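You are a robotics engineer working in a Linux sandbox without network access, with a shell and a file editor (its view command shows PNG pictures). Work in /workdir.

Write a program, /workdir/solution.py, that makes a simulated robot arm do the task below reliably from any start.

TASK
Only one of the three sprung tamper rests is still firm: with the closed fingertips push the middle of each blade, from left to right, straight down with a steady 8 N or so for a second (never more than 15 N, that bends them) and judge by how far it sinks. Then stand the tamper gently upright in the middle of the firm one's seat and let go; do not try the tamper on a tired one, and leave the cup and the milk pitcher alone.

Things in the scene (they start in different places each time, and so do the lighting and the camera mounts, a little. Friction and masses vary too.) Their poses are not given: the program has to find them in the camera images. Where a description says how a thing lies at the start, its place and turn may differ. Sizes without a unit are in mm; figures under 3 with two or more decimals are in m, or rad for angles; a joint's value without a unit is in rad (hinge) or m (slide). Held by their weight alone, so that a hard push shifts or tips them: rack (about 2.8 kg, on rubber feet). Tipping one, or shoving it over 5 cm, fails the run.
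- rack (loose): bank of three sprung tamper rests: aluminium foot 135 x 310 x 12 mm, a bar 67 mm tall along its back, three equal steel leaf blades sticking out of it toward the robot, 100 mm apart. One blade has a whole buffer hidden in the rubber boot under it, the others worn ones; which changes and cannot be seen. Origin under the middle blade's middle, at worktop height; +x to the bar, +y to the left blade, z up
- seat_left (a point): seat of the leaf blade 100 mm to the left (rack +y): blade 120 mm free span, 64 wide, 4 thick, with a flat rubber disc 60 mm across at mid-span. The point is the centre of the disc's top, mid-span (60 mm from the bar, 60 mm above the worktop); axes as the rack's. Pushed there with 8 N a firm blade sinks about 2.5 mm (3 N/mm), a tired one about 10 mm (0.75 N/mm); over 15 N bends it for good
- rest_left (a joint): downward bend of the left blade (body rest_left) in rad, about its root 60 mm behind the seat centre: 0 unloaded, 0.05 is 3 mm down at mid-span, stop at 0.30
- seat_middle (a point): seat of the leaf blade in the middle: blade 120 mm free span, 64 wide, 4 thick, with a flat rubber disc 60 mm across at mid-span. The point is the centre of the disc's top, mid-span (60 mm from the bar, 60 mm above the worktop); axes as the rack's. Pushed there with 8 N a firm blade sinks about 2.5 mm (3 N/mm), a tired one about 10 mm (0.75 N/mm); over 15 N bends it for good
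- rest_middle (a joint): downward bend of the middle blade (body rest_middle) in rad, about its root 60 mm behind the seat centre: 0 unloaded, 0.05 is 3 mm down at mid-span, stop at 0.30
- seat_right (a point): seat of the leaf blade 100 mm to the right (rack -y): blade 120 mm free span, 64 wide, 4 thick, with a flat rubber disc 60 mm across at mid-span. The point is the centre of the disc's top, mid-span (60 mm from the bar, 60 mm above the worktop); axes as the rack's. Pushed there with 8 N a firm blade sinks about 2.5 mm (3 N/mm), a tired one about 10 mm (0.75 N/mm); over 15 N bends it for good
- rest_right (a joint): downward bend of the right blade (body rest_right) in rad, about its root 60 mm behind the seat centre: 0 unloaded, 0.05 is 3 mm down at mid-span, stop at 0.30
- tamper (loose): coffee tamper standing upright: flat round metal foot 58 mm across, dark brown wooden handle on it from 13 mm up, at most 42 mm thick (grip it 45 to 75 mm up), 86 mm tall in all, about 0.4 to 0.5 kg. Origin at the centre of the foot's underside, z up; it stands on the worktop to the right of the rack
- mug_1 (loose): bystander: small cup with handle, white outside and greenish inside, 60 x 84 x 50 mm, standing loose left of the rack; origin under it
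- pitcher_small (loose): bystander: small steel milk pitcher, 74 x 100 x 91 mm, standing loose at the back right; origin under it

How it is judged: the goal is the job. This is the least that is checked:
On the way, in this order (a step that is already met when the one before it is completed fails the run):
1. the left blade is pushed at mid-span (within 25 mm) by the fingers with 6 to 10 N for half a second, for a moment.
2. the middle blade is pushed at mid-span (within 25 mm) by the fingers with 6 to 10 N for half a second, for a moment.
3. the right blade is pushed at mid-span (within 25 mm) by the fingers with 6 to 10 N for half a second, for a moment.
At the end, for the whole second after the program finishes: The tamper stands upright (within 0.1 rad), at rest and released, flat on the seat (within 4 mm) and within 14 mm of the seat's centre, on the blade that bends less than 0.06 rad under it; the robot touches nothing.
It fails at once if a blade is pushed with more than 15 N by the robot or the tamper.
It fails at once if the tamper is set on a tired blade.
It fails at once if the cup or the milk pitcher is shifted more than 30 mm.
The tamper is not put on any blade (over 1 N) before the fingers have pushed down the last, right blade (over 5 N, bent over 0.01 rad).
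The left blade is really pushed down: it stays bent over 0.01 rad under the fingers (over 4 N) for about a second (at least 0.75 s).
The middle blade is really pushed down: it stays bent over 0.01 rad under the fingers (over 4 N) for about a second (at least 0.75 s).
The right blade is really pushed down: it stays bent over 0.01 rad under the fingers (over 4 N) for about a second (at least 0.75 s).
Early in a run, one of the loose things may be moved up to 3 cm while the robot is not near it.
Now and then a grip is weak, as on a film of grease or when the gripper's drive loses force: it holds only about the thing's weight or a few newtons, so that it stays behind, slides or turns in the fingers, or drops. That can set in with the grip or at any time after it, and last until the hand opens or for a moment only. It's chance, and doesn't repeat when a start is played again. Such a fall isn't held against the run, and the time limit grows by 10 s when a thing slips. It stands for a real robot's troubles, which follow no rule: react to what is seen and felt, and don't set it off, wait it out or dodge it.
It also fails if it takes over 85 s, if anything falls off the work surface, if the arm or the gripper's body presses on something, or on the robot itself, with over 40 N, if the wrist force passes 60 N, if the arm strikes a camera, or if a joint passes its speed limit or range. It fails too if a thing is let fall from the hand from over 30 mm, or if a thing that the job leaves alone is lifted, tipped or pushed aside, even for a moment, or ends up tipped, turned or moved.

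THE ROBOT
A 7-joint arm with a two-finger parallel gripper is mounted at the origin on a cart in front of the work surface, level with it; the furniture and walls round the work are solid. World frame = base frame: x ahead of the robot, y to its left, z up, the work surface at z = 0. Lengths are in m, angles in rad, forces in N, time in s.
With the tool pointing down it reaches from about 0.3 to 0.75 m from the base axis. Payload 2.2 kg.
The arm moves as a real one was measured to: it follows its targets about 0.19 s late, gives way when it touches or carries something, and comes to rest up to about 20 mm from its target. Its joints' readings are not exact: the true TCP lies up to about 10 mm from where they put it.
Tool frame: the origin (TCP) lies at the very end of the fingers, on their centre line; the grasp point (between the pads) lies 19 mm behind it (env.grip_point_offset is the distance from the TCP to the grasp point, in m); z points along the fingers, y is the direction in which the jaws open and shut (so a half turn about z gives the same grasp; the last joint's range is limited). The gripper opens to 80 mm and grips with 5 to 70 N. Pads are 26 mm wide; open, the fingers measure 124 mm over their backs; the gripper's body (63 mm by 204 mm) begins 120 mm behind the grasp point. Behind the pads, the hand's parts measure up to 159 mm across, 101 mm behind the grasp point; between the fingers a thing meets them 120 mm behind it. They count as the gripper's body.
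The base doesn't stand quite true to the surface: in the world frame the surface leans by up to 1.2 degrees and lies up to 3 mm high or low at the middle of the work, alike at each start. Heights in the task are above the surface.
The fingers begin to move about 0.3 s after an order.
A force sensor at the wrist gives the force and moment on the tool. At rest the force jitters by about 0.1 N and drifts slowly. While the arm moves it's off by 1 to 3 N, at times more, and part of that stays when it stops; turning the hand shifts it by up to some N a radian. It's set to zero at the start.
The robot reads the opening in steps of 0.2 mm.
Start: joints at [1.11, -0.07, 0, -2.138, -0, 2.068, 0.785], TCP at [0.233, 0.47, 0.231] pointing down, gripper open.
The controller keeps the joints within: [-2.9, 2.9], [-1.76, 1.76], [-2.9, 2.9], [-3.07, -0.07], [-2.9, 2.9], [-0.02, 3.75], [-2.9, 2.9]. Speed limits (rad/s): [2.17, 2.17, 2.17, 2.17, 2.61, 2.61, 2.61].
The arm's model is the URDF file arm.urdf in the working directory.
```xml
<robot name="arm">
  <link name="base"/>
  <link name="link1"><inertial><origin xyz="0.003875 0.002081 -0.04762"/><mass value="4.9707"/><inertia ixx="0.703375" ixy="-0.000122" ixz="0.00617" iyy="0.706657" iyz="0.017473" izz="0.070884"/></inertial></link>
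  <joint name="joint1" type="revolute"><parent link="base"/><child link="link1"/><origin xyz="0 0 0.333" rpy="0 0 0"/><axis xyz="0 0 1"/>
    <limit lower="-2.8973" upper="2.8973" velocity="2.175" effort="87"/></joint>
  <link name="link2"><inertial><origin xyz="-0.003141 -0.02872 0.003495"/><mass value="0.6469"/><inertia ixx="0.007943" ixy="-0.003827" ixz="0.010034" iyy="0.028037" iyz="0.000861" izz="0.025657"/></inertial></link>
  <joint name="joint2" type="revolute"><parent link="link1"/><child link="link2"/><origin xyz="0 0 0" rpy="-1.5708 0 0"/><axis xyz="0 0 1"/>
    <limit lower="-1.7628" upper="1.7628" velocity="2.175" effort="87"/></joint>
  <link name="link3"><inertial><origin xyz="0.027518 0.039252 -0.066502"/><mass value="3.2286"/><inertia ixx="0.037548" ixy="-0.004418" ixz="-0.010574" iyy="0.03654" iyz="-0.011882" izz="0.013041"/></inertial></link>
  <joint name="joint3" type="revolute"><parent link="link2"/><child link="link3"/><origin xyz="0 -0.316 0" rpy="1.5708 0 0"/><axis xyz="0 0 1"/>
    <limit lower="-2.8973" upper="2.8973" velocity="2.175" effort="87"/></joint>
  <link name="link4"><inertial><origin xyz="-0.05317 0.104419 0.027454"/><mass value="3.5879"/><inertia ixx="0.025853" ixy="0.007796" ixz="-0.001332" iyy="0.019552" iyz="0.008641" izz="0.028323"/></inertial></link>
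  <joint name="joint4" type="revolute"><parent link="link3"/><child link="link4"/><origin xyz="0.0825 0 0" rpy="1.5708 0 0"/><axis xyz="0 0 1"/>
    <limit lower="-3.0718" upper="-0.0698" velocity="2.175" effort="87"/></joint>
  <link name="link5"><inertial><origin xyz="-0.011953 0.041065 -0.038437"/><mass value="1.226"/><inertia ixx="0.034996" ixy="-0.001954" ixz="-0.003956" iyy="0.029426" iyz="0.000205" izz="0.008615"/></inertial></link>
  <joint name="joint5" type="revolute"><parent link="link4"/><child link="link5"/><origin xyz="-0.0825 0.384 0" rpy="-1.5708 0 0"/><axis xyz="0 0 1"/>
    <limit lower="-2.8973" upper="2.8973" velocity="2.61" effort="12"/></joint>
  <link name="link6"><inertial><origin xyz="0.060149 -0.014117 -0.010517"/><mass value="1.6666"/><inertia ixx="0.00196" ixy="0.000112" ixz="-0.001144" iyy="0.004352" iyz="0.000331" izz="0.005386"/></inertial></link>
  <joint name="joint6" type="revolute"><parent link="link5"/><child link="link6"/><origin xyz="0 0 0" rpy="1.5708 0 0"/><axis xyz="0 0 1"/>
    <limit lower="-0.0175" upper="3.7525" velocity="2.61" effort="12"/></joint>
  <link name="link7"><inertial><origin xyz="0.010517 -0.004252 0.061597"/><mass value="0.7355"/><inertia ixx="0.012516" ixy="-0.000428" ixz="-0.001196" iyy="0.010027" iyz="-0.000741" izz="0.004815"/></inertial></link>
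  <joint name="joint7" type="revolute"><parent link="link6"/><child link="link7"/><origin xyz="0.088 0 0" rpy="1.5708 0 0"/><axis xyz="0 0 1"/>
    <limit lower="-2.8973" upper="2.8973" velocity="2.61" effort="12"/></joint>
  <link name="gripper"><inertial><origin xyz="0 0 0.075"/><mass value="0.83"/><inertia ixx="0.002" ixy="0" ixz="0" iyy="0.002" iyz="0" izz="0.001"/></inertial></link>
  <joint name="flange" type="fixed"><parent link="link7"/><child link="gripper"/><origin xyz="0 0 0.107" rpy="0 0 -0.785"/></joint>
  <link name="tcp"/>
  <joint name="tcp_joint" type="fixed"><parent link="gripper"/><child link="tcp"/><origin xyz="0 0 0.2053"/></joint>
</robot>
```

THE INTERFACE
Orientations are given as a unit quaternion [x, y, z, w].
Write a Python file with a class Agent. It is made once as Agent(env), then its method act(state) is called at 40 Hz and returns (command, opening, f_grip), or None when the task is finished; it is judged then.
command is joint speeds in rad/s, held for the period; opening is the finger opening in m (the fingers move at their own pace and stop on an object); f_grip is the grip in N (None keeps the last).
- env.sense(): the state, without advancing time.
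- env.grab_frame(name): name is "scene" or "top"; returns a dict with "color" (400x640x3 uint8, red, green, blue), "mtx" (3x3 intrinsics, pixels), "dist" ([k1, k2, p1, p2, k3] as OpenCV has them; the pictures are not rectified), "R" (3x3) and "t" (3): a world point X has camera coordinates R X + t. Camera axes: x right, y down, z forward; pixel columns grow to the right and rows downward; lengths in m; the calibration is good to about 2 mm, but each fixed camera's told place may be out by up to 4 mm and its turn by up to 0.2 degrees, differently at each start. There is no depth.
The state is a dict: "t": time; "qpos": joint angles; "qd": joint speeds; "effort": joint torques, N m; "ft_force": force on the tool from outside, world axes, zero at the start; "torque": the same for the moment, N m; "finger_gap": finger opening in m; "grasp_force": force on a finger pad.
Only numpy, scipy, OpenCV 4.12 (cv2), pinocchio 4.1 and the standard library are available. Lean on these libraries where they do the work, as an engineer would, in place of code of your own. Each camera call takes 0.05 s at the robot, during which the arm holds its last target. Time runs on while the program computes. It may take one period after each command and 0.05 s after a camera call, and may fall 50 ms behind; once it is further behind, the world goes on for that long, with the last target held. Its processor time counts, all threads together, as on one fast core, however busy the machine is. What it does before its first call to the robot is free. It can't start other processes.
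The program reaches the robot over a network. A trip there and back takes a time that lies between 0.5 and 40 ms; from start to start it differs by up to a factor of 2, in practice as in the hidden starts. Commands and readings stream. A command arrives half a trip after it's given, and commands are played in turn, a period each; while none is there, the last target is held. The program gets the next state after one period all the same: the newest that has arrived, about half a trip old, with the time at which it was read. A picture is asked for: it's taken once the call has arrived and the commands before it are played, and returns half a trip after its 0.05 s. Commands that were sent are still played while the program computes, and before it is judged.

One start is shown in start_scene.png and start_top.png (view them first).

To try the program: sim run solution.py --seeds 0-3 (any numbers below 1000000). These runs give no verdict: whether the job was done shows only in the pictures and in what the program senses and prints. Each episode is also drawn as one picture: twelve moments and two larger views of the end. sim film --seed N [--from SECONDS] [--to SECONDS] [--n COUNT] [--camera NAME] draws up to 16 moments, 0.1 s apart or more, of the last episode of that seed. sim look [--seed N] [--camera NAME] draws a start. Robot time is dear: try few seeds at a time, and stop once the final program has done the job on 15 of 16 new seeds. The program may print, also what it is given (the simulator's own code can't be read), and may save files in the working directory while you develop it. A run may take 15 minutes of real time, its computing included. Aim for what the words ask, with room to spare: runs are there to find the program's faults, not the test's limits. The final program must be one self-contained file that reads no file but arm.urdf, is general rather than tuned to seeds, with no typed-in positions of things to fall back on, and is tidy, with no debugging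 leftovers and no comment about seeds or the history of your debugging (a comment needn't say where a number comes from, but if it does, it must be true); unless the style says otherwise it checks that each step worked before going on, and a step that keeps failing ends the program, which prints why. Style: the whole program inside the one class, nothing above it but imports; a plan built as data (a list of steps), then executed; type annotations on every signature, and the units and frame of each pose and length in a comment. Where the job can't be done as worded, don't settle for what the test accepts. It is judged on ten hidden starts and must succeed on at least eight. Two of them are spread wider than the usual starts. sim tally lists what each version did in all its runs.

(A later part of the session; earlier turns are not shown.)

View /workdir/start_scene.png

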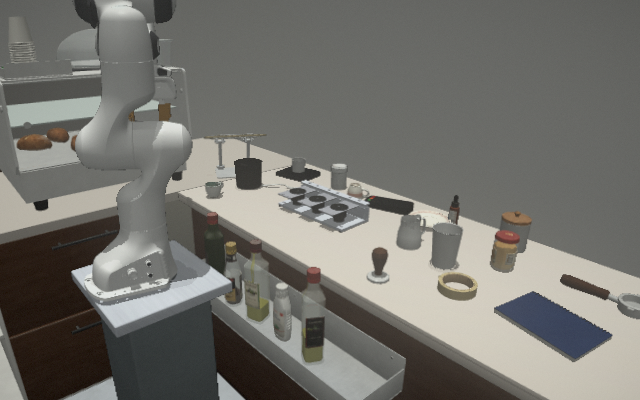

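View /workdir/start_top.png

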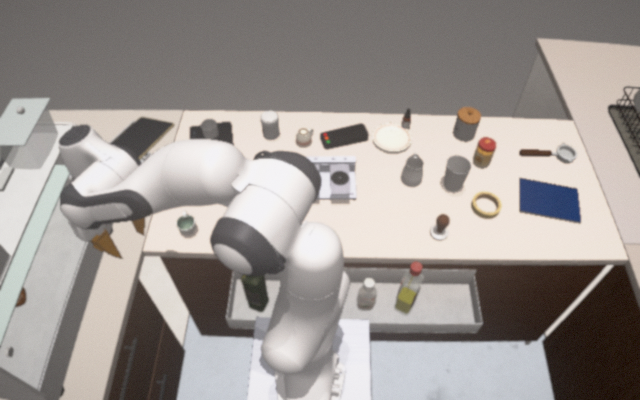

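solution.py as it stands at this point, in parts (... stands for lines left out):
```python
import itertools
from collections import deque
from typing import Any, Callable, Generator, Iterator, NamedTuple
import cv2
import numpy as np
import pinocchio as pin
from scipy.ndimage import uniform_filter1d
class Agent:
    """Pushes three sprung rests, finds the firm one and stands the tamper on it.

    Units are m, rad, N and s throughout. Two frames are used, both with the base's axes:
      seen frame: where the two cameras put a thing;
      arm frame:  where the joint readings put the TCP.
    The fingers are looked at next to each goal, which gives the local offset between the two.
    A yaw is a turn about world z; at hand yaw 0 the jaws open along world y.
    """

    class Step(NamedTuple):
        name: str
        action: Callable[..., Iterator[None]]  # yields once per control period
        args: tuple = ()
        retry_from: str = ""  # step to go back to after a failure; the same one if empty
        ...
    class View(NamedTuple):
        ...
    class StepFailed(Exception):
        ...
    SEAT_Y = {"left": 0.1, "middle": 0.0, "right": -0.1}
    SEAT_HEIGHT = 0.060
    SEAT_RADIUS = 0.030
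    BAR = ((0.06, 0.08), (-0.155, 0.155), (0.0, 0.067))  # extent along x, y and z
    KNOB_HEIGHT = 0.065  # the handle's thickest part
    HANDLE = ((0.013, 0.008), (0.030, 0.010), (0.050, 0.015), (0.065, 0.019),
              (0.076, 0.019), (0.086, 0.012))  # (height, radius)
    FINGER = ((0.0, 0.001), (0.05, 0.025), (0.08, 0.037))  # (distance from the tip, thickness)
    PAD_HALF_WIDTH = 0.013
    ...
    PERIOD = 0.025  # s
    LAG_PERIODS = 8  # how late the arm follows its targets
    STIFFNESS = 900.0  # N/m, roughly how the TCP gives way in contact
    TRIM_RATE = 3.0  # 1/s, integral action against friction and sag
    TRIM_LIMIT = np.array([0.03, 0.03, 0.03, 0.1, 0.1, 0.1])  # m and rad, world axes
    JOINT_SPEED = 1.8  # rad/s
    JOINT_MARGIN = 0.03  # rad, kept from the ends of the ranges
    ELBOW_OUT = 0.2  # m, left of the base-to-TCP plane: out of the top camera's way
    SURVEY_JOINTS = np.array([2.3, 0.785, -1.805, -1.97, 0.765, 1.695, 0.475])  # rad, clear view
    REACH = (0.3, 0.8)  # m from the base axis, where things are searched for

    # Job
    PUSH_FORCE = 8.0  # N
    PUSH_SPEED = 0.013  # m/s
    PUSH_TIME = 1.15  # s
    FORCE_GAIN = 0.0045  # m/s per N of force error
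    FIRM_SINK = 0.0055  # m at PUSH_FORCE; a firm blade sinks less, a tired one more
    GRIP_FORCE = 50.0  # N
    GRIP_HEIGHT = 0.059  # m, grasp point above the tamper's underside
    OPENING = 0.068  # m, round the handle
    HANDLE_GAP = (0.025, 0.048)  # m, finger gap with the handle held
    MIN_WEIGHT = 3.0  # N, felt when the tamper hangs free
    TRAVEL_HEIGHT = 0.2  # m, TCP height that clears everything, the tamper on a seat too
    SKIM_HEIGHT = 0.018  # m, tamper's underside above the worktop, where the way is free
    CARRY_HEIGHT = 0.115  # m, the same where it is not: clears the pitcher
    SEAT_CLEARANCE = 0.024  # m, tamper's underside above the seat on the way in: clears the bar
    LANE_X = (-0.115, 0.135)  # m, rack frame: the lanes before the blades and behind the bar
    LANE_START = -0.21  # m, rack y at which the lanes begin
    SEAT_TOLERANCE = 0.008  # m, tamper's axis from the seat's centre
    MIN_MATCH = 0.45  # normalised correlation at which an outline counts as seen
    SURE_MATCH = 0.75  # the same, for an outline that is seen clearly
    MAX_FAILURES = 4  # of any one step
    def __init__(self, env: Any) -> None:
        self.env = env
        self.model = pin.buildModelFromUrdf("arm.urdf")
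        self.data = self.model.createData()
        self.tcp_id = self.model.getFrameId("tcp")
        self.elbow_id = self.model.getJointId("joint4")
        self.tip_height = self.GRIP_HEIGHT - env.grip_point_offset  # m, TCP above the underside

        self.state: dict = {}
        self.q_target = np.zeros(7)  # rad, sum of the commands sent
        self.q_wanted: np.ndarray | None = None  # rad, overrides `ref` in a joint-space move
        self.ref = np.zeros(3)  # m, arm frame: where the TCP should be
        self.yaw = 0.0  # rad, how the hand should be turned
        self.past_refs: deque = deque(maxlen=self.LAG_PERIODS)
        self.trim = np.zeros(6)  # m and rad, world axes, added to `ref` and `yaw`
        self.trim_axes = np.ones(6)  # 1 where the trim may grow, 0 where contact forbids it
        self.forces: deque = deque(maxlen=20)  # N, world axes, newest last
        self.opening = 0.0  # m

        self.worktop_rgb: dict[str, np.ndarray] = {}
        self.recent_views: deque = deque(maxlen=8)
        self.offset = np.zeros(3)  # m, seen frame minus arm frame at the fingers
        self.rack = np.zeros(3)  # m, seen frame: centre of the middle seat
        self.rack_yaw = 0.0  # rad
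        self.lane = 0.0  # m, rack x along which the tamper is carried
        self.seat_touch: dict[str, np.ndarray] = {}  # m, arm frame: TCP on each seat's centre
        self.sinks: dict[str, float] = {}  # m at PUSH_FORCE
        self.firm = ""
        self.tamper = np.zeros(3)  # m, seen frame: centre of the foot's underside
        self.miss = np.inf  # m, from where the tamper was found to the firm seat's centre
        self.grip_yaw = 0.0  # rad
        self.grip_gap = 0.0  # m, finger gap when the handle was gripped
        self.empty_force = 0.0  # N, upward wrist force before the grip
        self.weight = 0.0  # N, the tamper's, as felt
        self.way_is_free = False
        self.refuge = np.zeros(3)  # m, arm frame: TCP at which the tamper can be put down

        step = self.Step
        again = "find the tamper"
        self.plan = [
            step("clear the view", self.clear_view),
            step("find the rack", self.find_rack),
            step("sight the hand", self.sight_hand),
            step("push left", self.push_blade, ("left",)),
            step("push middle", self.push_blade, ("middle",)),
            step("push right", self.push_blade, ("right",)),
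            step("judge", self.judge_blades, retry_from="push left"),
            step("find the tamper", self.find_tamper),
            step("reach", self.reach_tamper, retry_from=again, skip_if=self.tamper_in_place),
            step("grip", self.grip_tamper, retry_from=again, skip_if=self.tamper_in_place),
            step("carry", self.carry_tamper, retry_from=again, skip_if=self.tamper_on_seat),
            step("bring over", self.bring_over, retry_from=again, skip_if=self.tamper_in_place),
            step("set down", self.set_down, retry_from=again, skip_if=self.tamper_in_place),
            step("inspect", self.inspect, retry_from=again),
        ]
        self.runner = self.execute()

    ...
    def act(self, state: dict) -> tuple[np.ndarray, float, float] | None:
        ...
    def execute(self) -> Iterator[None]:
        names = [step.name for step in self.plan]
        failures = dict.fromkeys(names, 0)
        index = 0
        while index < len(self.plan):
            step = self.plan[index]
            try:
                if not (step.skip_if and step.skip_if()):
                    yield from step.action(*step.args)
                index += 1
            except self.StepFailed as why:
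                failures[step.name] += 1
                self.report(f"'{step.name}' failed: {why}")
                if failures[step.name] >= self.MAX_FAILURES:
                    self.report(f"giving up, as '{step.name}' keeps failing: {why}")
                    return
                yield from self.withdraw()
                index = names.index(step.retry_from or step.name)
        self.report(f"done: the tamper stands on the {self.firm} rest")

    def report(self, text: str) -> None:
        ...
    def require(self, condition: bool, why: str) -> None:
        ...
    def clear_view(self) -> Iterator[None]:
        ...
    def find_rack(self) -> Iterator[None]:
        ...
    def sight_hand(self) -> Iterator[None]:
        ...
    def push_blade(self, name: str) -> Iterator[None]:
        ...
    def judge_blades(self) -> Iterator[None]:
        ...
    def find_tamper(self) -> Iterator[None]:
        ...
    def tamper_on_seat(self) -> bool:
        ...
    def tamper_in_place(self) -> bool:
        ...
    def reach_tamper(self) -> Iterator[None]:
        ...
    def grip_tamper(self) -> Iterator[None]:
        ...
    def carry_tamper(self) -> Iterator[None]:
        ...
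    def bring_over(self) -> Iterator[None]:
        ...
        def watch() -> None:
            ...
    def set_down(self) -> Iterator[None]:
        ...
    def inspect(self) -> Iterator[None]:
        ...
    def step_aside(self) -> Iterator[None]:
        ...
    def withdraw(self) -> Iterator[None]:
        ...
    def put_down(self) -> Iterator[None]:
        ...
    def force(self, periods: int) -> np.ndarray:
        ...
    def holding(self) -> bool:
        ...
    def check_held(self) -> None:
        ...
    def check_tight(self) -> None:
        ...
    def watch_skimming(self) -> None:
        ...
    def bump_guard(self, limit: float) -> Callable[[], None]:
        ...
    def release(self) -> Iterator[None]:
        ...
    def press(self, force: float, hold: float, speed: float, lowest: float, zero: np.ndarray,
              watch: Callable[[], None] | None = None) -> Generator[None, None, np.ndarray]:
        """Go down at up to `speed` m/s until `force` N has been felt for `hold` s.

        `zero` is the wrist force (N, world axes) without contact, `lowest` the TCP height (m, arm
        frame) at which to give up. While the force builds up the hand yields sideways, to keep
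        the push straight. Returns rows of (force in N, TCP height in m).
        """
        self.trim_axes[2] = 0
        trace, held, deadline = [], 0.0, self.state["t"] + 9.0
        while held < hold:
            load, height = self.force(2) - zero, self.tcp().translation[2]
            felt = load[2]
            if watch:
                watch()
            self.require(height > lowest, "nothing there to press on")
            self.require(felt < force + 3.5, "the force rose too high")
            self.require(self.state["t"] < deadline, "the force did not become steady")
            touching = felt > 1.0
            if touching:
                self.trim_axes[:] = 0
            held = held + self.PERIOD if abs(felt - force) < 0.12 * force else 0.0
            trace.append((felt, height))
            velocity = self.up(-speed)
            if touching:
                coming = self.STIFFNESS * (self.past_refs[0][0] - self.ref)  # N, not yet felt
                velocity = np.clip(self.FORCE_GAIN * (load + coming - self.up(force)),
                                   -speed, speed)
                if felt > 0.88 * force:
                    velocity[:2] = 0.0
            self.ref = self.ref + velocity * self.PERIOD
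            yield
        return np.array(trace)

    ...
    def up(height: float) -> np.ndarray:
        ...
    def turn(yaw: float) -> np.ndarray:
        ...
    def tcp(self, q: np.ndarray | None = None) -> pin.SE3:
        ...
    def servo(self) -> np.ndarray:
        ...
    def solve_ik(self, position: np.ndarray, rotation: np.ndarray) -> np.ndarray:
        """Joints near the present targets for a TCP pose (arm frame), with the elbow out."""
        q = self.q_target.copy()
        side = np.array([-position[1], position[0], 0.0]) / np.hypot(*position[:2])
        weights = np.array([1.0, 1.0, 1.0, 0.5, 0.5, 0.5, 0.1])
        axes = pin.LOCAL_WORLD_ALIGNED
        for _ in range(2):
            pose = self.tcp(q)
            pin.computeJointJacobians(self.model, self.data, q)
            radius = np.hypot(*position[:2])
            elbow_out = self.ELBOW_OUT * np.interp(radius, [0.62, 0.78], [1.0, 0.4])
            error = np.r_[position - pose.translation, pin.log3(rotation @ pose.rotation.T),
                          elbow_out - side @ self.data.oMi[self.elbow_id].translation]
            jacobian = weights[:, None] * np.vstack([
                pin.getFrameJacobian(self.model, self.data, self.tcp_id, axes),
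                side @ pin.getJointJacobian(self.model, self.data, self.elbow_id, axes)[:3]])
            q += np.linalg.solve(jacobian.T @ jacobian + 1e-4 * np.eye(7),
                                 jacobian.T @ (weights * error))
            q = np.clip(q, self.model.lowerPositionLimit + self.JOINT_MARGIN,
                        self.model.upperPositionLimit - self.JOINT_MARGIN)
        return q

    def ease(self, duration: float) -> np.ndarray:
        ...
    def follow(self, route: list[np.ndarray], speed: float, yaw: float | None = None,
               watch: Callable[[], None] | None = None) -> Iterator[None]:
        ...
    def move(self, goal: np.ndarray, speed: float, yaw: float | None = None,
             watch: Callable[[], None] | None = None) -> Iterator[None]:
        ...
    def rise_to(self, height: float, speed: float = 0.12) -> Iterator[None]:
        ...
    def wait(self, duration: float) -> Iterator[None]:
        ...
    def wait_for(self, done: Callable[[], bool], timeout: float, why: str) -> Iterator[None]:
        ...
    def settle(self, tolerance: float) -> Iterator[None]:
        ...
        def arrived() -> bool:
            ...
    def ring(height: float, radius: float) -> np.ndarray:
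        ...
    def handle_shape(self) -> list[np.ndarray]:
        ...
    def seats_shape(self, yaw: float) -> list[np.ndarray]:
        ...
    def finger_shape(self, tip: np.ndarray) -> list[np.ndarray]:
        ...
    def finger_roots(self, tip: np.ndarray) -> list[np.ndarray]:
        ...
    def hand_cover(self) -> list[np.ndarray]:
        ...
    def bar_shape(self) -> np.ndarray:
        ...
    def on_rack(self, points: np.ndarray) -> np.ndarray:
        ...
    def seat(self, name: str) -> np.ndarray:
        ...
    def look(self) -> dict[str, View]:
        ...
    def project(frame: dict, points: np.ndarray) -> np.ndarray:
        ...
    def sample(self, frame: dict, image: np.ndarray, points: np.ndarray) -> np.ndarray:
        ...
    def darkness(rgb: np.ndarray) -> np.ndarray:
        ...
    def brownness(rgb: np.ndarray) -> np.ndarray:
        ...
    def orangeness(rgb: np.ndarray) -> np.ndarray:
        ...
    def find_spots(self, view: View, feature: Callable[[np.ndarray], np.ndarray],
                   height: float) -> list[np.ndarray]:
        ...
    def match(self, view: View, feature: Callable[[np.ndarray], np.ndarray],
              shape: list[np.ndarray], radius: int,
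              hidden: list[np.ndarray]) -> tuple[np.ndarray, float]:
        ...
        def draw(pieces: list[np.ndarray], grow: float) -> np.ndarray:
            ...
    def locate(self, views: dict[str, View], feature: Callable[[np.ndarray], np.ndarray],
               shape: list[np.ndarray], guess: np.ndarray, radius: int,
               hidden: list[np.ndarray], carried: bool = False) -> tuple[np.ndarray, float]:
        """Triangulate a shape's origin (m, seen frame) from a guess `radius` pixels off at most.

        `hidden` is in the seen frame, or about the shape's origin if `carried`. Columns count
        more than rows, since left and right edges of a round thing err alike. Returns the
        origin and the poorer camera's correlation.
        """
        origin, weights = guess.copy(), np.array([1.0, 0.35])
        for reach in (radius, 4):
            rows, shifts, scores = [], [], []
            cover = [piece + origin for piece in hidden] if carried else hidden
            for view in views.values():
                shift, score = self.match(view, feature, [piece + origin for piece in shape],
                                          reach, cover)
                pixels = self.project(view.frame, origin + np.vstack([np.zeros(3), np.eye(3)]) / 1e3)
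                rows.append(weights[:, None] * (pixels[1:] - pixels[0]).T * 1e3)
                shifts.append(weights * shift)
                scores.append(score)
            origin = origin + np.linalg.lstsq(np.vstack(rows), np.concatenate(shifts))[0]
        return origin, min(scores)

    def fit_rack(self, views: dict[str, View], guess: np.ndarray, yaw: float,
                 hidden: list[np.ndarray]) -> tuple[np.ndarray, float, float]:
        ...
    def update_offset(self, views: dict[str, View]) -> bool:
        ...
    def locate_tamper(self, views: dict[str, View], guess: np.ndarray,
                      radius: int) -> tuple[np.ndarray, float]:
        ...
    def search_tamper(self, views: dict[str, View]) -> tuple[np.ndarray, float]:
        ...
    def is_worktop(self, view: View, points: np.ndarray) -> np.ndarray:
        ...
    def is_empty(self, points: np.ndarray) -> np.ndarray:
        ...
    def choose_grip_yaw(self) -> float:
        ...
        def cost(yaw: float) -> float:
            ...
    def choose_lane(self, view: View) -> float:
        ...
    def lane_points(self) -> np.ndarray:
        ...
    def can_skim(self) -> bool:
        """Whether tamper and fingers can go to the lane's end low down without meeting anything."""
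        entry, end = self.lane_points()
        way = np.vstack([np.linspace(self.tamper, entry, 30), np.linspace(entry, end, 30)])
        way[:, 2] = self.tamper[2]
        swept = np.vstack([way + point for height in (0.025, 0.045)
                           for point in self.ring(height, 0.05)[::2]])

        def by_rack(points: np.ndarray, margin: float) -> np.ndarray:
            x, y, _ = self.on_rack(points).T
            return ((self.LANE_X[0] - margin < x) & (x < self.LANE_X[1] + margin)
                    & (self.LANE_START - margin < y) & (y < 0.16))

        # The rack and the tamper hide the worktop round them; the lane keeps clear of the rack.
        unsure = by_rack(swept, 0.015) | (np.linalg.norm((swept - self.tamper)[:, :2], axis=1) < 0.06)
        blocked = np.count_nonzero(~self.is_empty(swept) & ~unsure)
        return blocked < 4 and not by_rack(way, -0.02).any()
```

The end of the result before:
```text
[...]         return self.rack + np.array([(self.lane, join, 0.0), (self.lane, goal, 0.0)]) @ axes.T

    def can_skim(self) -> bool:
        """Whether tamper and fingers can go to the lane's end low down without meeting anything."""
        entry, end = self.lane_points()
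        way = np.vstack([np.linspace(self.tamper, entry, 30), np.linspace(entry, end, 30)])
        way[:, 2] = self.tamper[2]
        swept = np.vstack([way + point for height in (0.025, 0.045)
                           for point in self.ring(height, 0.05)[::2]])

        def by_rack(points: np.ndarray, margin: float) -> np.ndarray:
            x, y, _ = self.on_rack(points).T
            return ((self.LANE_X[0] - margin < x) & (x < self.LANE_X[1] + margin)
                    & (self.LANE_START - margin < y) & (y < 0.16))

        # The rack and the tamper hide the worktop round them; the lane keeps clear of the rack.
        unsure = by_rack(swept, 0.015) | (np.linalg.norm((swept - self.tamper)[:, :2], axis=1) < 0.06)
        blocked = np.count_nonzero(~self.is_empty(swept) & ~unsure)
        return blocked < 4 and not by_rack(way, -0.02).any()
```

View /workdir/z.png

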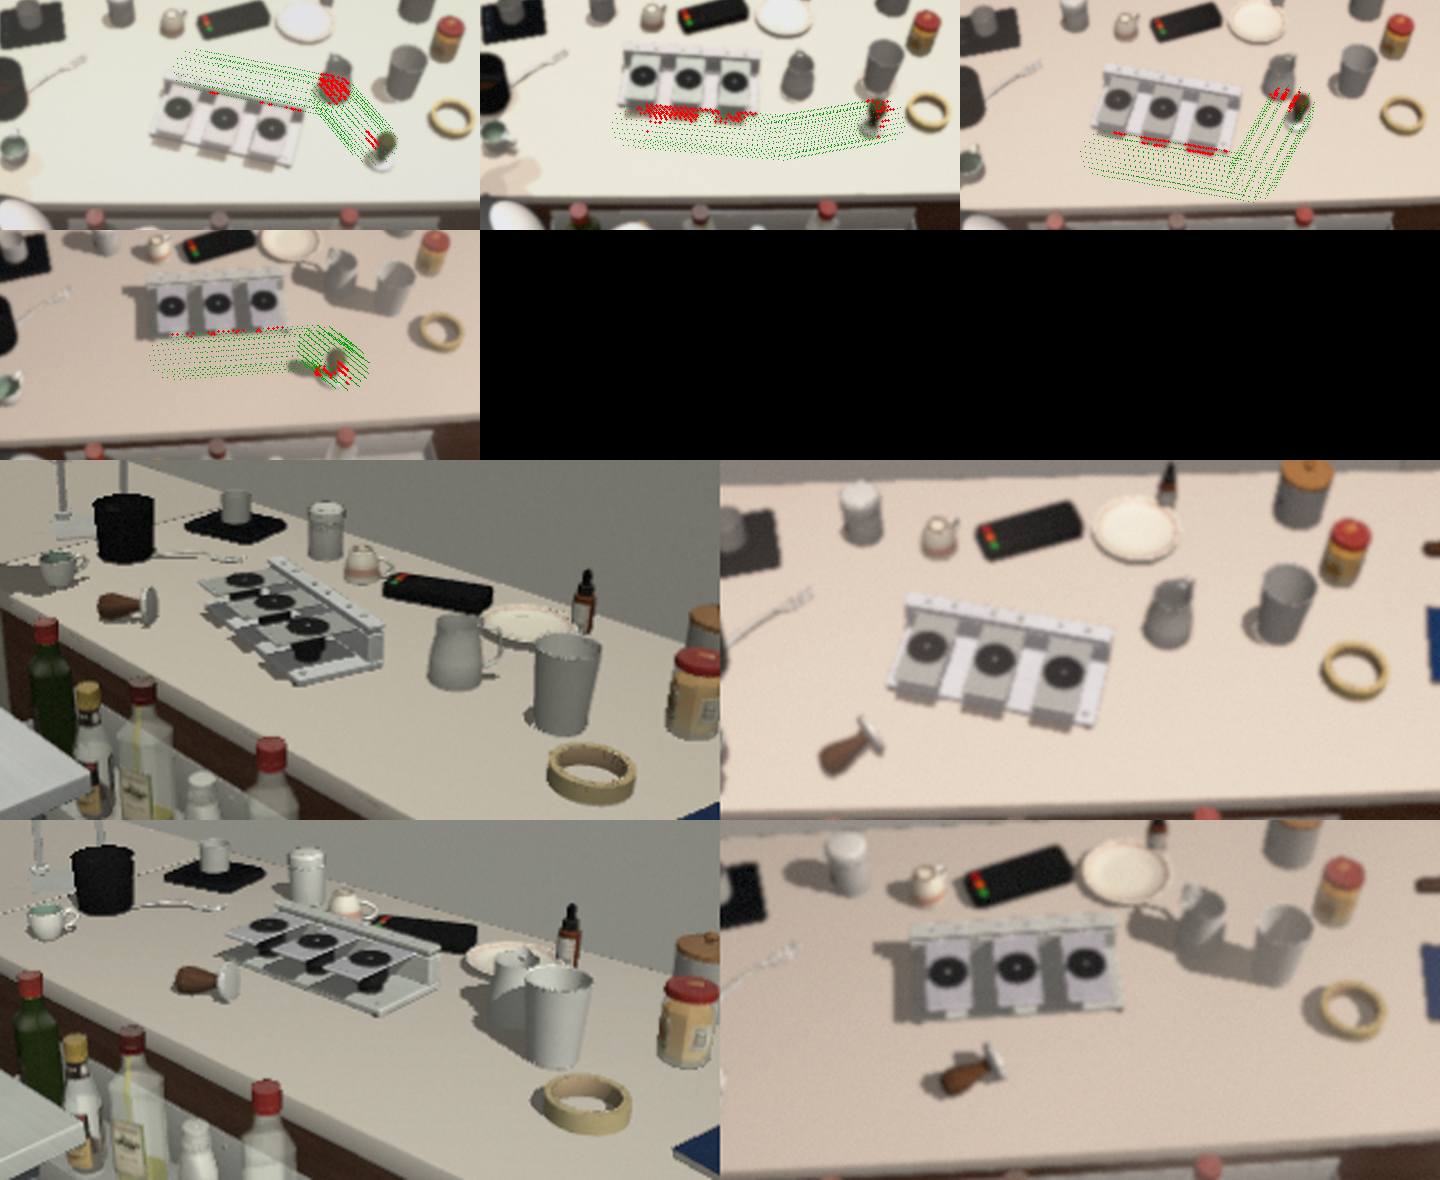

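```bash
cd /workdir; python3 - <<'E'
s=open('solution.py').read()
def rep(a,b):
    global s
    assert s.count(a)==1,(s.count(a),a)
    s=s.replace(a,b)
rep('''                if failures[step.name] >= self.MAX_FAILURES:''','''                yield from self.withdraw()
                if failures[step.name] >= self.MAX_FAILURES:''')
rep('''                    return
                yield from self.withdraw()
''','''                    return
''')
rep('''                pixels = self.project(view.frame, origin + np.vstack([np.zeros(3), np.eye(3)]) / 1e3)
                rows.append(weights[:, None] * (pixels[1:] - pixels[0]).T * 1e3)
''','''                pixels = self.project(view.frame, np.vstack([origin, origin + nudge * np.eye(3)]))
                rows.append(weights[:, None] * (pixels[1:] - pixels[0]).T / nudge)
''')
rep('''        origin, weights = guess.copy(), np.array([1.0, 0.35])
''','''        origin, weights = guess.copy(), np.array([1.0, 0.35])
        nudge = 0.001  # m, for the derivative of the projection
''')
rep('''        unsure = by_rack(swept, 0.015) | (np.linalg.norm((swept - self.tamper)[:, :2], axis=1) < 0.06)
        blocked = np.count_nonzero(~self.is_empty(swept) & ~unsure)
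''','''        by_tamper = np.linalg.norm((swept - self.tamper)[:, :2], axis=1) < 0.06
        blocked = np.count_nonzero(~(self.is_empty(swept) | by_rack(swept, 0.015) | by_tamper))
''')
rep('''            radius = np.hypot(*position[:2])
            elbow_out = self.ELBOW_OUT * np.interp(radius, [0.62, 0.78], [1.0, 0.4])
''','')
rep('''        side = np.array([-position[1], position[0], 0.0]) / np.hypot(*position[:2])
''','''        radius = np.hypot(*position[:2])
        side = np.array([-position[1], position[0], 0.0]) / radius
        elbow_out = self.ELBOW_OUT * np.interp(radius, [0.62, 0.78], [1.0, 0.4])  # less if far out
''')
rep('''            held = held + self.PERIOD if abs(felt - force) < 0.12 * force else 0.0''','''            held = held + self.PERIOD if abs(felt - force) < self.FORCE_BAND * force else 0.0''')
rep("felt > 0.88 * force","felt > (1 - self.FORCE_BAND) * force")
rep('''    FORCE_GAIN =''','''    FORCE_BAND = 0.12  # share of a force within which it counts as held
    FORCE_GAIN =''')
rep("# N, upward wrist force before the grip","# N, upward wrist force as it would read without the tamper")
rep('''    A yaw is a turn about world z; at hand yaw 0 the jaws open along world y.
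''','''    A yaw is a turn about world z; at hand yaw 0 the jaws open along world y. Bare lengths in
    the steps are clearances and tolerances in m; heights are along world z.
''')
rep('''        self.way_is_free = False
''','''        self.way_is_free = False  # whether the tamper can be carried low down
''')
open('solution.py','w').write(s)
E
awk 'length>100{print FNR}' solution.py; sim run solution.py --seeds 100-107 | grep -v "drawn\|printed"
```

```text
seed 100: ran (51.6 s, 0.97 s of it while the program computed)
  peaks (forces smoothed over 0.04 s; joint_speed as a share of its limit): {'wrist_N': 8.27, 'joint_speed': 0.83}
    [  2.2 s] rack at [0.497 0.02  0.064] m, turned -0.28 rad
    [ 12.9 s] left blade sinks 10.9 mm
    [ 19.7 s] middle blade sinks 3.0 mm
    [ 27.6 s] right blade sinks 11.5 mm
    [ 27.7 s] the middle blade is the firm one
    [ 27.7 s] tamper at [ 0.528 -0.423 -0.001] m
    [ 37.4 s] holding the tamper, 4.1 N
    [ 50.2 s] tamper 1.5 mm from the seat's centre
    [ 50.2 s] done: the tamper stands on the middle rest
seed 101: ran (51.34 s, 0.97 s of it while the program computed)
  peaks (forces smoothed over 0.04 s; joint_speed as a share of its limit): {'wrist_N': 8.34, 'joint_speed': 0.83}
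    [  2.2 s] rack at [ 0.591 -0.103  0.065] m, turned 0.05 rad
    [ 13.5 s] left blade sinks 10.5 mm
    [ 21.1 s] middle blade sinks 11.4 mm
    [ 28.5 s] right blade sinks 3.2 mm
    [ 28.6 s] the right blade is the firm one
    [ 28.6 s] tamper at [ 0.408 -0.332 -0.   ] m
    [ 37.5 s] holding the tamper, 4.7 N
    [ 49.9 s] tamper 0.8 mm from the seat's centre
    [ 49.9 s] done: the tamper stands on the right rest
seed 102: ran (54.78 s, 0.88 s of it while the program computed)
  peaks (forces smoothed over 0.04 s; joint_speed as a share of its limit): {'wrist_N': 7.75, 'joint_speed': 0.83}
    [  2.2 s] rack at [ 0.629 -0.034  0.062] m, turned -0.14 rad
    [ 14.1 s] left blade sinks 11.7 mm
    [ 21.1 s] middle blade sinks 3.5 mm
    [ 30.0 s] right blade sinks 12.7 mm
    [ 30.1 s] the middle blade is the firm one
    [ 30.1 s] tamper at [ 0.42  -0.428 -0.005] m
    [ 39.1 s] holding the tamper, 4.4 N
    [ 53.4 s] tamper 3.4 mm from the seat's centre
    [ 53.4 s] done: the tamper stands on the middle rest
seed 103: ran (54.04 s, 0.9 s of it while the program computed)
  peaks (forces smoothed over 0.04 s; joint_speed as a share of its limit): {'wrist_N': 8.45, 'joint_speed': 0.83}
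    [  2.2 s] rack at [ 0.611 -0.069  0.053] m, turned 0.21 rad
    [ 12.8 s] left blade sinks 2.9 mm
    [ 20.2 s] middle blade sinks 9.9 mm
    [ 29.1 s] right blade sinks 10.8 mm
    [ 29.1 s] the left blade is the firm one
    [ 29.1 s] tamper at [ 0.549 -0.397 -0.013] m
    [ 37.8 s] holding the tamper, 4.2 N
    [ 52.6 s] tamper 2.2 mm from the seat's centre
    [ 52.6 s] done: the tamper stands on the left rest
seed 104: ran (52.29 s, 0.74 s of it while the program computed)
  peaks (forces smoothed over 0.04 s; joint_speed as a share of its limit): {'wrist_N': 8.51, 'joint_speed': 0.83}
    [  2.2 s] rack at [0.54  0.008 0.056] m, turned -0.24 rad
    [ 12.9 s] left blade sinks 11.4 mm
    [ 19.8 s] middle blade sinks 3.1 mm
    [ 27.7 s] right blade sinks 12.1 mm
    [ 27.7 s] the middle blade is the firm one
    [ 27.7 s] tamper at [ 0.483 -0.343 -0.008] m
    [ 36.4 s] holding the tamper, 4.4 N
    [ 50.9 s] tamper 0.8 mm from the seat's centre
    [ 50.9 s] done: the tamper stands on the middle rest
seed 105: ran (50.93 s, 1.18 s of it while the program computed)
  peaks (forces smoothed over 0.04 s; joint_speed as a share of its limit): {'wrist_N': 8.43, 'joint_speed': 0.83}
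    [  2.2 s] rack at [0.545 0.109 0.068] m, turned -0.01 rad
    [ 12.6 s] left blade sinks 11.5 mm
    [ 20.4 s] middle blade sinks 12.2 mm
    [ 27.4 s] right blade sinks 3.5 mm
    [ 27.4 s] the right blade is the firm one
    [ 27.4 s] tamper at [ 0.494 -0.271 -0.001] m
    [ 35.9 s] holding the tamper, 4.6 N
    [ 49.5 s] tamper 2.3 mm from the seat's centre
    [ 49.5 s] done: the tamper stands on the right rest
seed 106: ran (48.35 s, 0.97 s of it while the program computed)
  peaks (forces smoothed over 0.04 s; joint_speed as a share of its limit): {'wrist_N': 8.16, 'joint_speed': 0.83}
    [  2.2 s] rack at [ 0.546 -0.041  0.07 ] m, turned -0.03 rad
    [ 13.1 s] left blade sinks 10.3 mm
    [ 19.8 s] middle blade sinks 3.0 mm
    [ 27.5 s] right blade sinks 9.7 mm
    [ 27.6 s] the middle blade is the firm one
    [ 27.6 s] tamper at [ 0.448 -0.231  0.007] m
    [ 35.9 s] holding the tamper, 3.8 N
    [ 47.0 s] tamper 1.4 mm from the seat's centre
    [ 47.0 s] done: the tamper stands on the middle rest
seed 107: ran (53.18 s, 0.78 s of it while the program computed)
  peaks (forces smoothed over 0.04 s; joint_speed as a share of its limit): {'wrist_N': 8.57, 'joint_speed': 0.83}
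    [  2.2 s] rack at [0.497 0.042 0.064] m, turned 0.14 rad
    [ 11.6 s] left blade sinks 2.9 mm
    [ 19.5 s] middle blade sinks 12.1 mm
    [ 27.5 s] right blade sinks 11.4 mm
    [ 27.6 s] the left blade is the firm one
    [ 27.6 s] tamper at [ 0.567 -0.408 -0.001] m
    [ 37.4 s] holding the tamper, 4.3 N
    [ 51.8 s] tamper 4.7 mm from the seat's centre
    [ 51.8 s] done: the tamper stands on the left rest
8 run
```

```bash
cd /workdir; sim run solution.py --seeds 108-115 | grep -v "printed\|firm one"; ls -t pics | head -20
```

```text
seed 108: ran (51.39 s, 0.92 s of it while the program computed)
  peaks (forces smoothed over 0.04 s; joint_speed as a share of its limit): {'wrist_N': 8.31, 'joint_speed': 0.83}
    [  2.2 s] rack at [ 0.505 -0.036  0.063] m, turned -0.09 rad
    [ 12.1 s] left blade sinks 3.2 mm
    [ 19.8 s] middle blade sinks 11.3 mm
    [ 27.7 s] right blade sinks 11.6 mm
    [ 27.8 s] tamper at [ 0.392 -0.395 -0.001] m
    [ 36.3 s] holding the tamper, 4.5 N
    [ 50.0 s] tamper 2.3 mm from the seat's centre
    [ 50.0 s] done: the tamper stands on the left rest
seed 109: ran (56.08 s, 0.98 s of it while the program computed)
  peaks (forces smoothed over 0.04 s; joint_speed as a share of its limit): {'wrist_N': 8.23, 'joint_speed': 0.83}
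    [  2.2 s] rack at [0.471 0.155 0.07 ] m, turned -0.11 rad
    [ 12.0 s] left blade sinks 3.0 mm
    [ 20.0 s] middle blade sinks 9.8 mm
    [ 27.6 s] right blade sinks 10.7 mm
    [ 27.6 s] tamper at [ 0.398 -0.408  0.002] m
    [ 37.1 s] holding the tamper, 4.4 N
    [ 54.7 s] tamper 2.4 mm from the seat's centre
    [ 54.7 s] done: the tamper stands on the left rest
seed 110: ran (53.48 s, 0.87 s of it while the program computed)
  peaks (forces smoothed over 0.04 s; joint_speed as a share of its limit): {'wrist_N': 8.06, 'joint_speed': 0.83}
    [  2.2 s] rack at [0.566 0.022 0.061] m, turned -0.01 rad
    [ 12.9 s] left blade sinks 9.6 mm
    [ 19.8 s] middle blade sinks 3.1 mm
    [ 27.9 s] right blade sinks 11.0 mm
    [ 27.9 s] tamper at [ 0.594 -0.389 -0.005] m
    [ 37.4 s] holding the tamper, 4.7 N
    [ 52.1 s] tamper 2.2 mm from the seat's centre
    [ 52.1 s] done: the tamper stands on the middle rest
seed 111: ran (52.14 s, 0.83 s of it while the program computed)
  peaks (forces smoothed over 0.04 s; joint_speed as a share of its limit): {'wrist_N': 8.47, 'joint_speed': 0.83}
    [  2.2 s] rack at [ 0.456 -0.065  0.066] m, turned 0.10 rad
    [ 13.2 s] left blade sinks 9.9 mm
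    [ 20.9 s] middle blade sinks 10.0 mm
    [ 28.2 s] right blade sinks 2.9 mm
    [ 28.2 s] tamper at [ 0.391 -0.413 -0.   ] m
    [ 36.8 s] holding the tamper, 4.1 N
    [ 50.7 s] tamper 0.4 mm from the seat's centre
    [ 50.7 s] done: the tamper stands on the right rest
seed 112: ran (51.41 s, 0.8 s of it while the program computed)
  peaks (forces smoothed over 0.04 s; joint_speed as a share of its limit): {'wrist_N': 8.41, 'joint_speed': 0.83}
    [  2.2 s] rack at [0.455 0.125 0.061] m, turned -0.30 rad
    [ 12.4 s] left blade sinks 9.9 mm
    [ 19.2 s] middle blade sinks 2.9 mm
    [ 27.1 s] right blade sinks 10.8 mm
    [ 27.1 s] tamper at [ 0.423 -0.251 -0.004] m
    [ 36.1 s] holding the tamper, 4.7 N
    [ 50.0 s] tamper 4.0 mm from the seat's centre
    [ 50.0 s] done: the tamper stands on the middle rest
seed 113: ran (51.01 s, 0.9 s of it while the program computed)
  peaks (forces smoothed over 0.04 s; joint_speed as a share of its limit): {'wrist_N': 8.44, 'joint_speed': 0.83}
    [  2.2 s] rack at [ 0.5   -0.117  0.069] m, turned 0.05 rad
    [ 13.1 s] left blade sinks 8.7 mm
    [ 20.6 s] middle blade sinks 11.0 mm
    [ 27.6 s] right blade sinks 3.0 mm
    [ 27.6 s] tamper at [ 0.552 -0.393  0.003] m
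    [ 36.7 s] holding the tamper, 4.8 N
    [ 49.6 s] tamper 1.0 mm from the seat's centre
    [ 49.6 s] done: the tamper stands on the right rest
seed 114: ran (52.36 s, 0.92 s of it while the program computed)
  peaks (forces smoothed over 0.04 s; joint_speed as a share of its limit): {'wrist_N': 8.22, 'joint_speed': 0.83}
    [  2.2 s] rack at [0.467 0.028 0.071] m, turned 0.13 rad
    [ 12.7 s] left blade sinks 11.6 mm
    [ 19.5 s] middle blade sinks 3.3 mm
    [ 27.4 s] right blade sinks 11.3 mm
    [ 27.4 s] tamper at [ 0.479 -0.472  0.003] m
    [ 37.2 s] holding the tamper, 4.7 N
    [ 51.0 s] tamper 2.0 mm from the seat's centre
    [ 51.0 s] done: the tamper stands on the middle rest
seed 115: ran (51.05 s, 0.85 s of it while the program computed)
  peaks (forces smoothed over 0.04 s; joint_speed as a share of its limit): {'wrist_N': 8.51, 'joint_speed': 0.83}
    [  2.2 s] rack at [ 0.535 -0.014  0.063] m, turned 0.19 rad
    [ 13.1 s] left blade sinks 9.7 mm
    [ 20.9 s] middle blade sinks 11.2 mm
    [ 27.9 s] right blade sinks 3.2 mm
    [ 27.9 s] tamper at [ 0.542 -0.372 -0.003] m
    [ 36.8 s] holding the tamper, 4.6 N
    [ 49.6 s] tamper 2.4 mm from the seat's centre
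    [ 49.6 s] done: the tamper stands on the right rest
seed 108 drawn, picture: /workdir/pics/film_45_108.png
seed 109 drawn, picture: /workdir/pics/film_45_109.png
seed 110 drawn, picture: /workdir/pics/film_45_110.png
seed 111 drawn, picture: /workdir/pics/film_45_111.png
seed 112 drawn, picture: /workdir/pics/film_45_112.png
seed 113 drawn, picture: /workdir/pics/film_45_113.png
seed 114 drawn, picture: /workdir/pics/film_45_114.png
seed 115 drawn, picture: /workdir/pics/film_45_115.png
8 run
film_45_115.png
film_45_114.png
film_45_113.png
film_45_112.png
film_45_111.png
film_45_110.png
film_45_109.png
film_45_108.png
film_37_107.png
film_37_106.png
film_37_105.png
film_37_104.png
film_37_103.png
film_37_102.png
film_37_101.png
film_37_100.png
film_29_20.png
film_29_19.png
film_27_16.png
film_27_15.png
```

```bash
cd /workdir; python3 -c "
import cv2,numpy as np,glob
T=[];S=[]
for k in range(100,116):
    im=cv2.imread(glob.glob(f'pics/film_*_{k}.png')[0])
    t=im[675+175:675+315,720:1160].copy(); cv2.putText(t,str(k),(5,15),0,.5,(0,255,255)); T.append(t)
    # first-after-4s and last small scene views
    S.append(cv2.resize(np.vstack([im[90:175,600+85:600+265],im[450+90:450+175,900+85:900+265]]),None,fx=2,fy=2,interpolation=cv2.INTER_CUBIC))
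cv2.imwrite('z.png',cv2.resize(np.vstack([np.hstack(T[i:i+2]) for i in range(0,16,2)]),None,fx=1.5,fy=1.5,interpolation=cv2.INTER_CUBIC))
cv2.imwrite('z2.png',np.vstack([np.hstack(S[i:i+4]) for i in range(0,16,4)]))"; sim tally
```

View /workdir/z.png

View /workdir/z2.png

```text
version 1, cap.py: 1 runs, on seeds 0; peak wrist force 0 N, highest fall 0 mm, largest shift of a thing to be left alone 0 mm
version 2, cap.py: 2 runs, on seeds 0-1; peak wrist force 2 N, highest fall 0 mm, largest shift of a thing to be left alone 0 mm
version 3, dev.py: 2 runs, on seeds 0-1; peak wrist force 10 N, highest fall 0 mm, largest shift of a thing to be left alone 1 mm
version 4, dev.py: 6 runs, on seeds 2-7; peak wrist force 10 N, highest fall 0 mm, largest shift of a thing to be left alone 1 mm
version 5, dev.py: 4 runs, on seeds 8-11; peak wrist force 10 N, highest fall 0 mm, largest shift of a thing to be left alone 1 mm
version 6, devdrop.py: 3 runs, on seeds 12-14; peak wrist force 10 N, highest fall 281 mm, largest shift of a thing to be left alone 0 mm
version 7, devdrop.py: 3 runs, on seeds 12-14; peak wrist force 10 N, highest fall 13 mm, largest shift of a thing to be left alone 1 mm
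version 8, devdrop.py: 4 runs, on seeds 15-18; peak wrist force 12 N, highest fall 17 mm, largest shift of a thing to be left alone 2 mm
version 9, devdrop.py: 2 runs, on seeds 15-16; peak wrist force 8 N, highest fall 16 mm, largest shift of a thing to be left alone 1 mm
version 10, devdrop.py: 2 runs, on seeds 19-20; peak wrist force 8 N, highest fall 33 mm, largest shift of a thing to be left alone 0 mm
version 11, solution.py as it stands: 16 runs, on seeds 100-115; peak wrist force 9 N, highest fall 0 mm, largest shift of a thing to be left alone 2 mm
```

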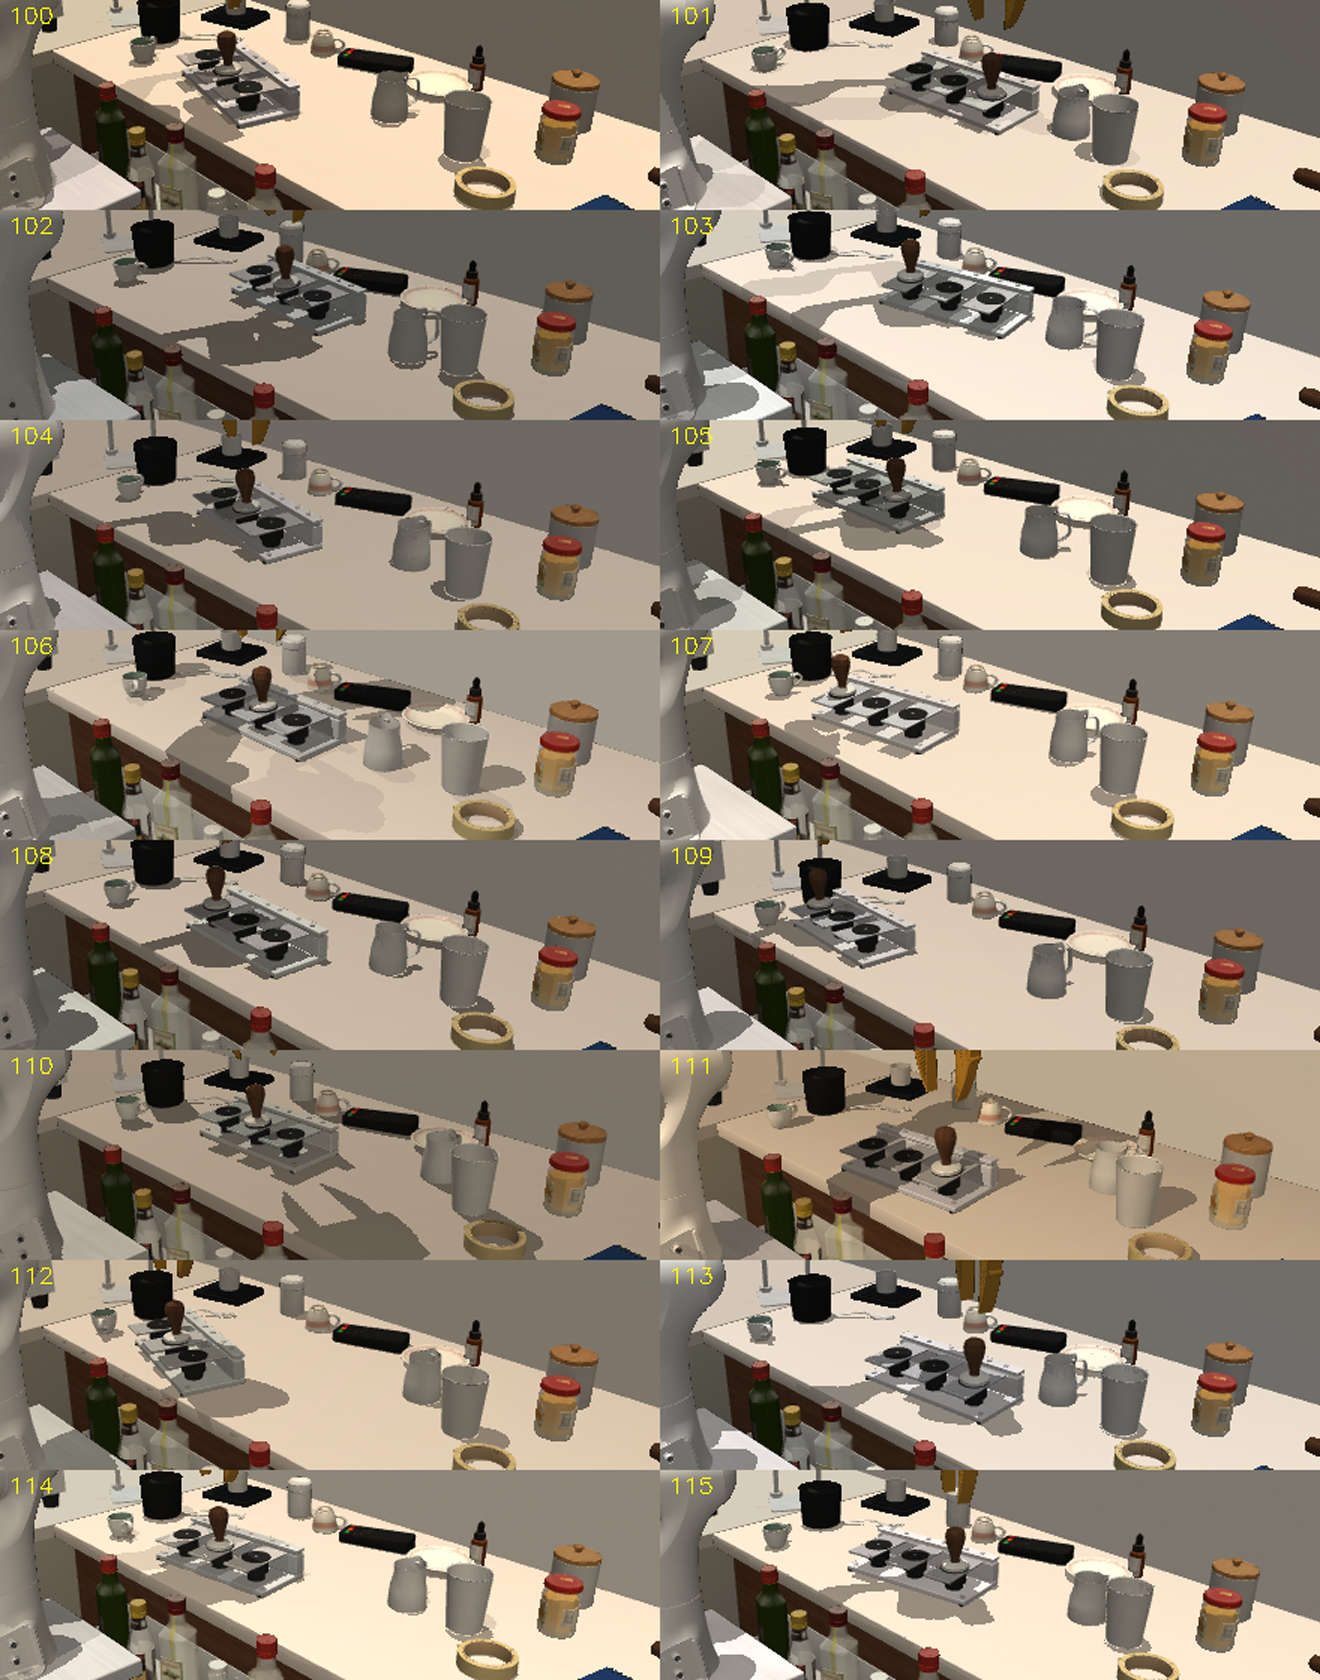

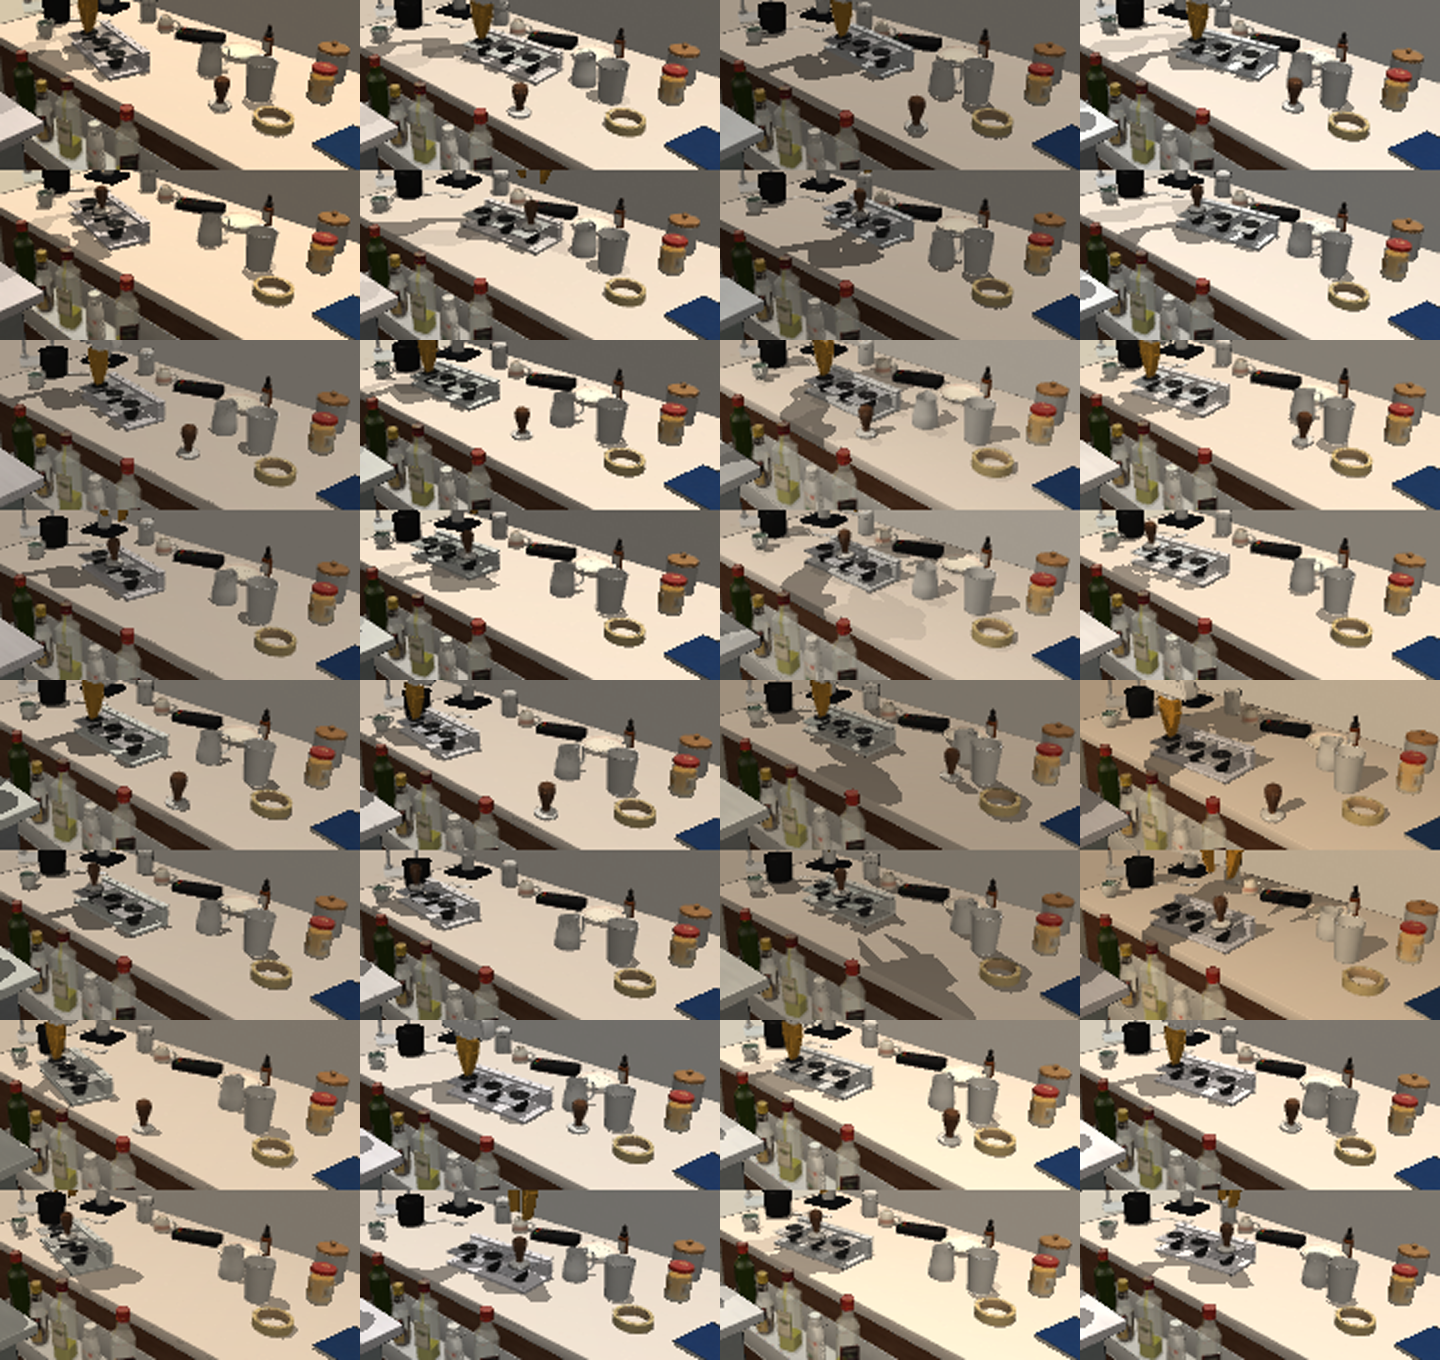

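```bash
cd /workdir; rm -rf an.py an2.py cap.py dev*.py fit.py forces.py inject*.py kin.py off*.py show.py z*.png data old __pycache__; ls; grep -n -i "seed\|debug\|pickle" solution.py; sim tally | tail -1
```

```text
arm.urdf
pics
solution.py
start_scene.png
start_top.png
version 11, solution.py as it stands: 16 runs, on seeds 100-115; peak wrist force 9 N, highest fall 0 mm, largest shift of a thing to be left alone 2 mm
```

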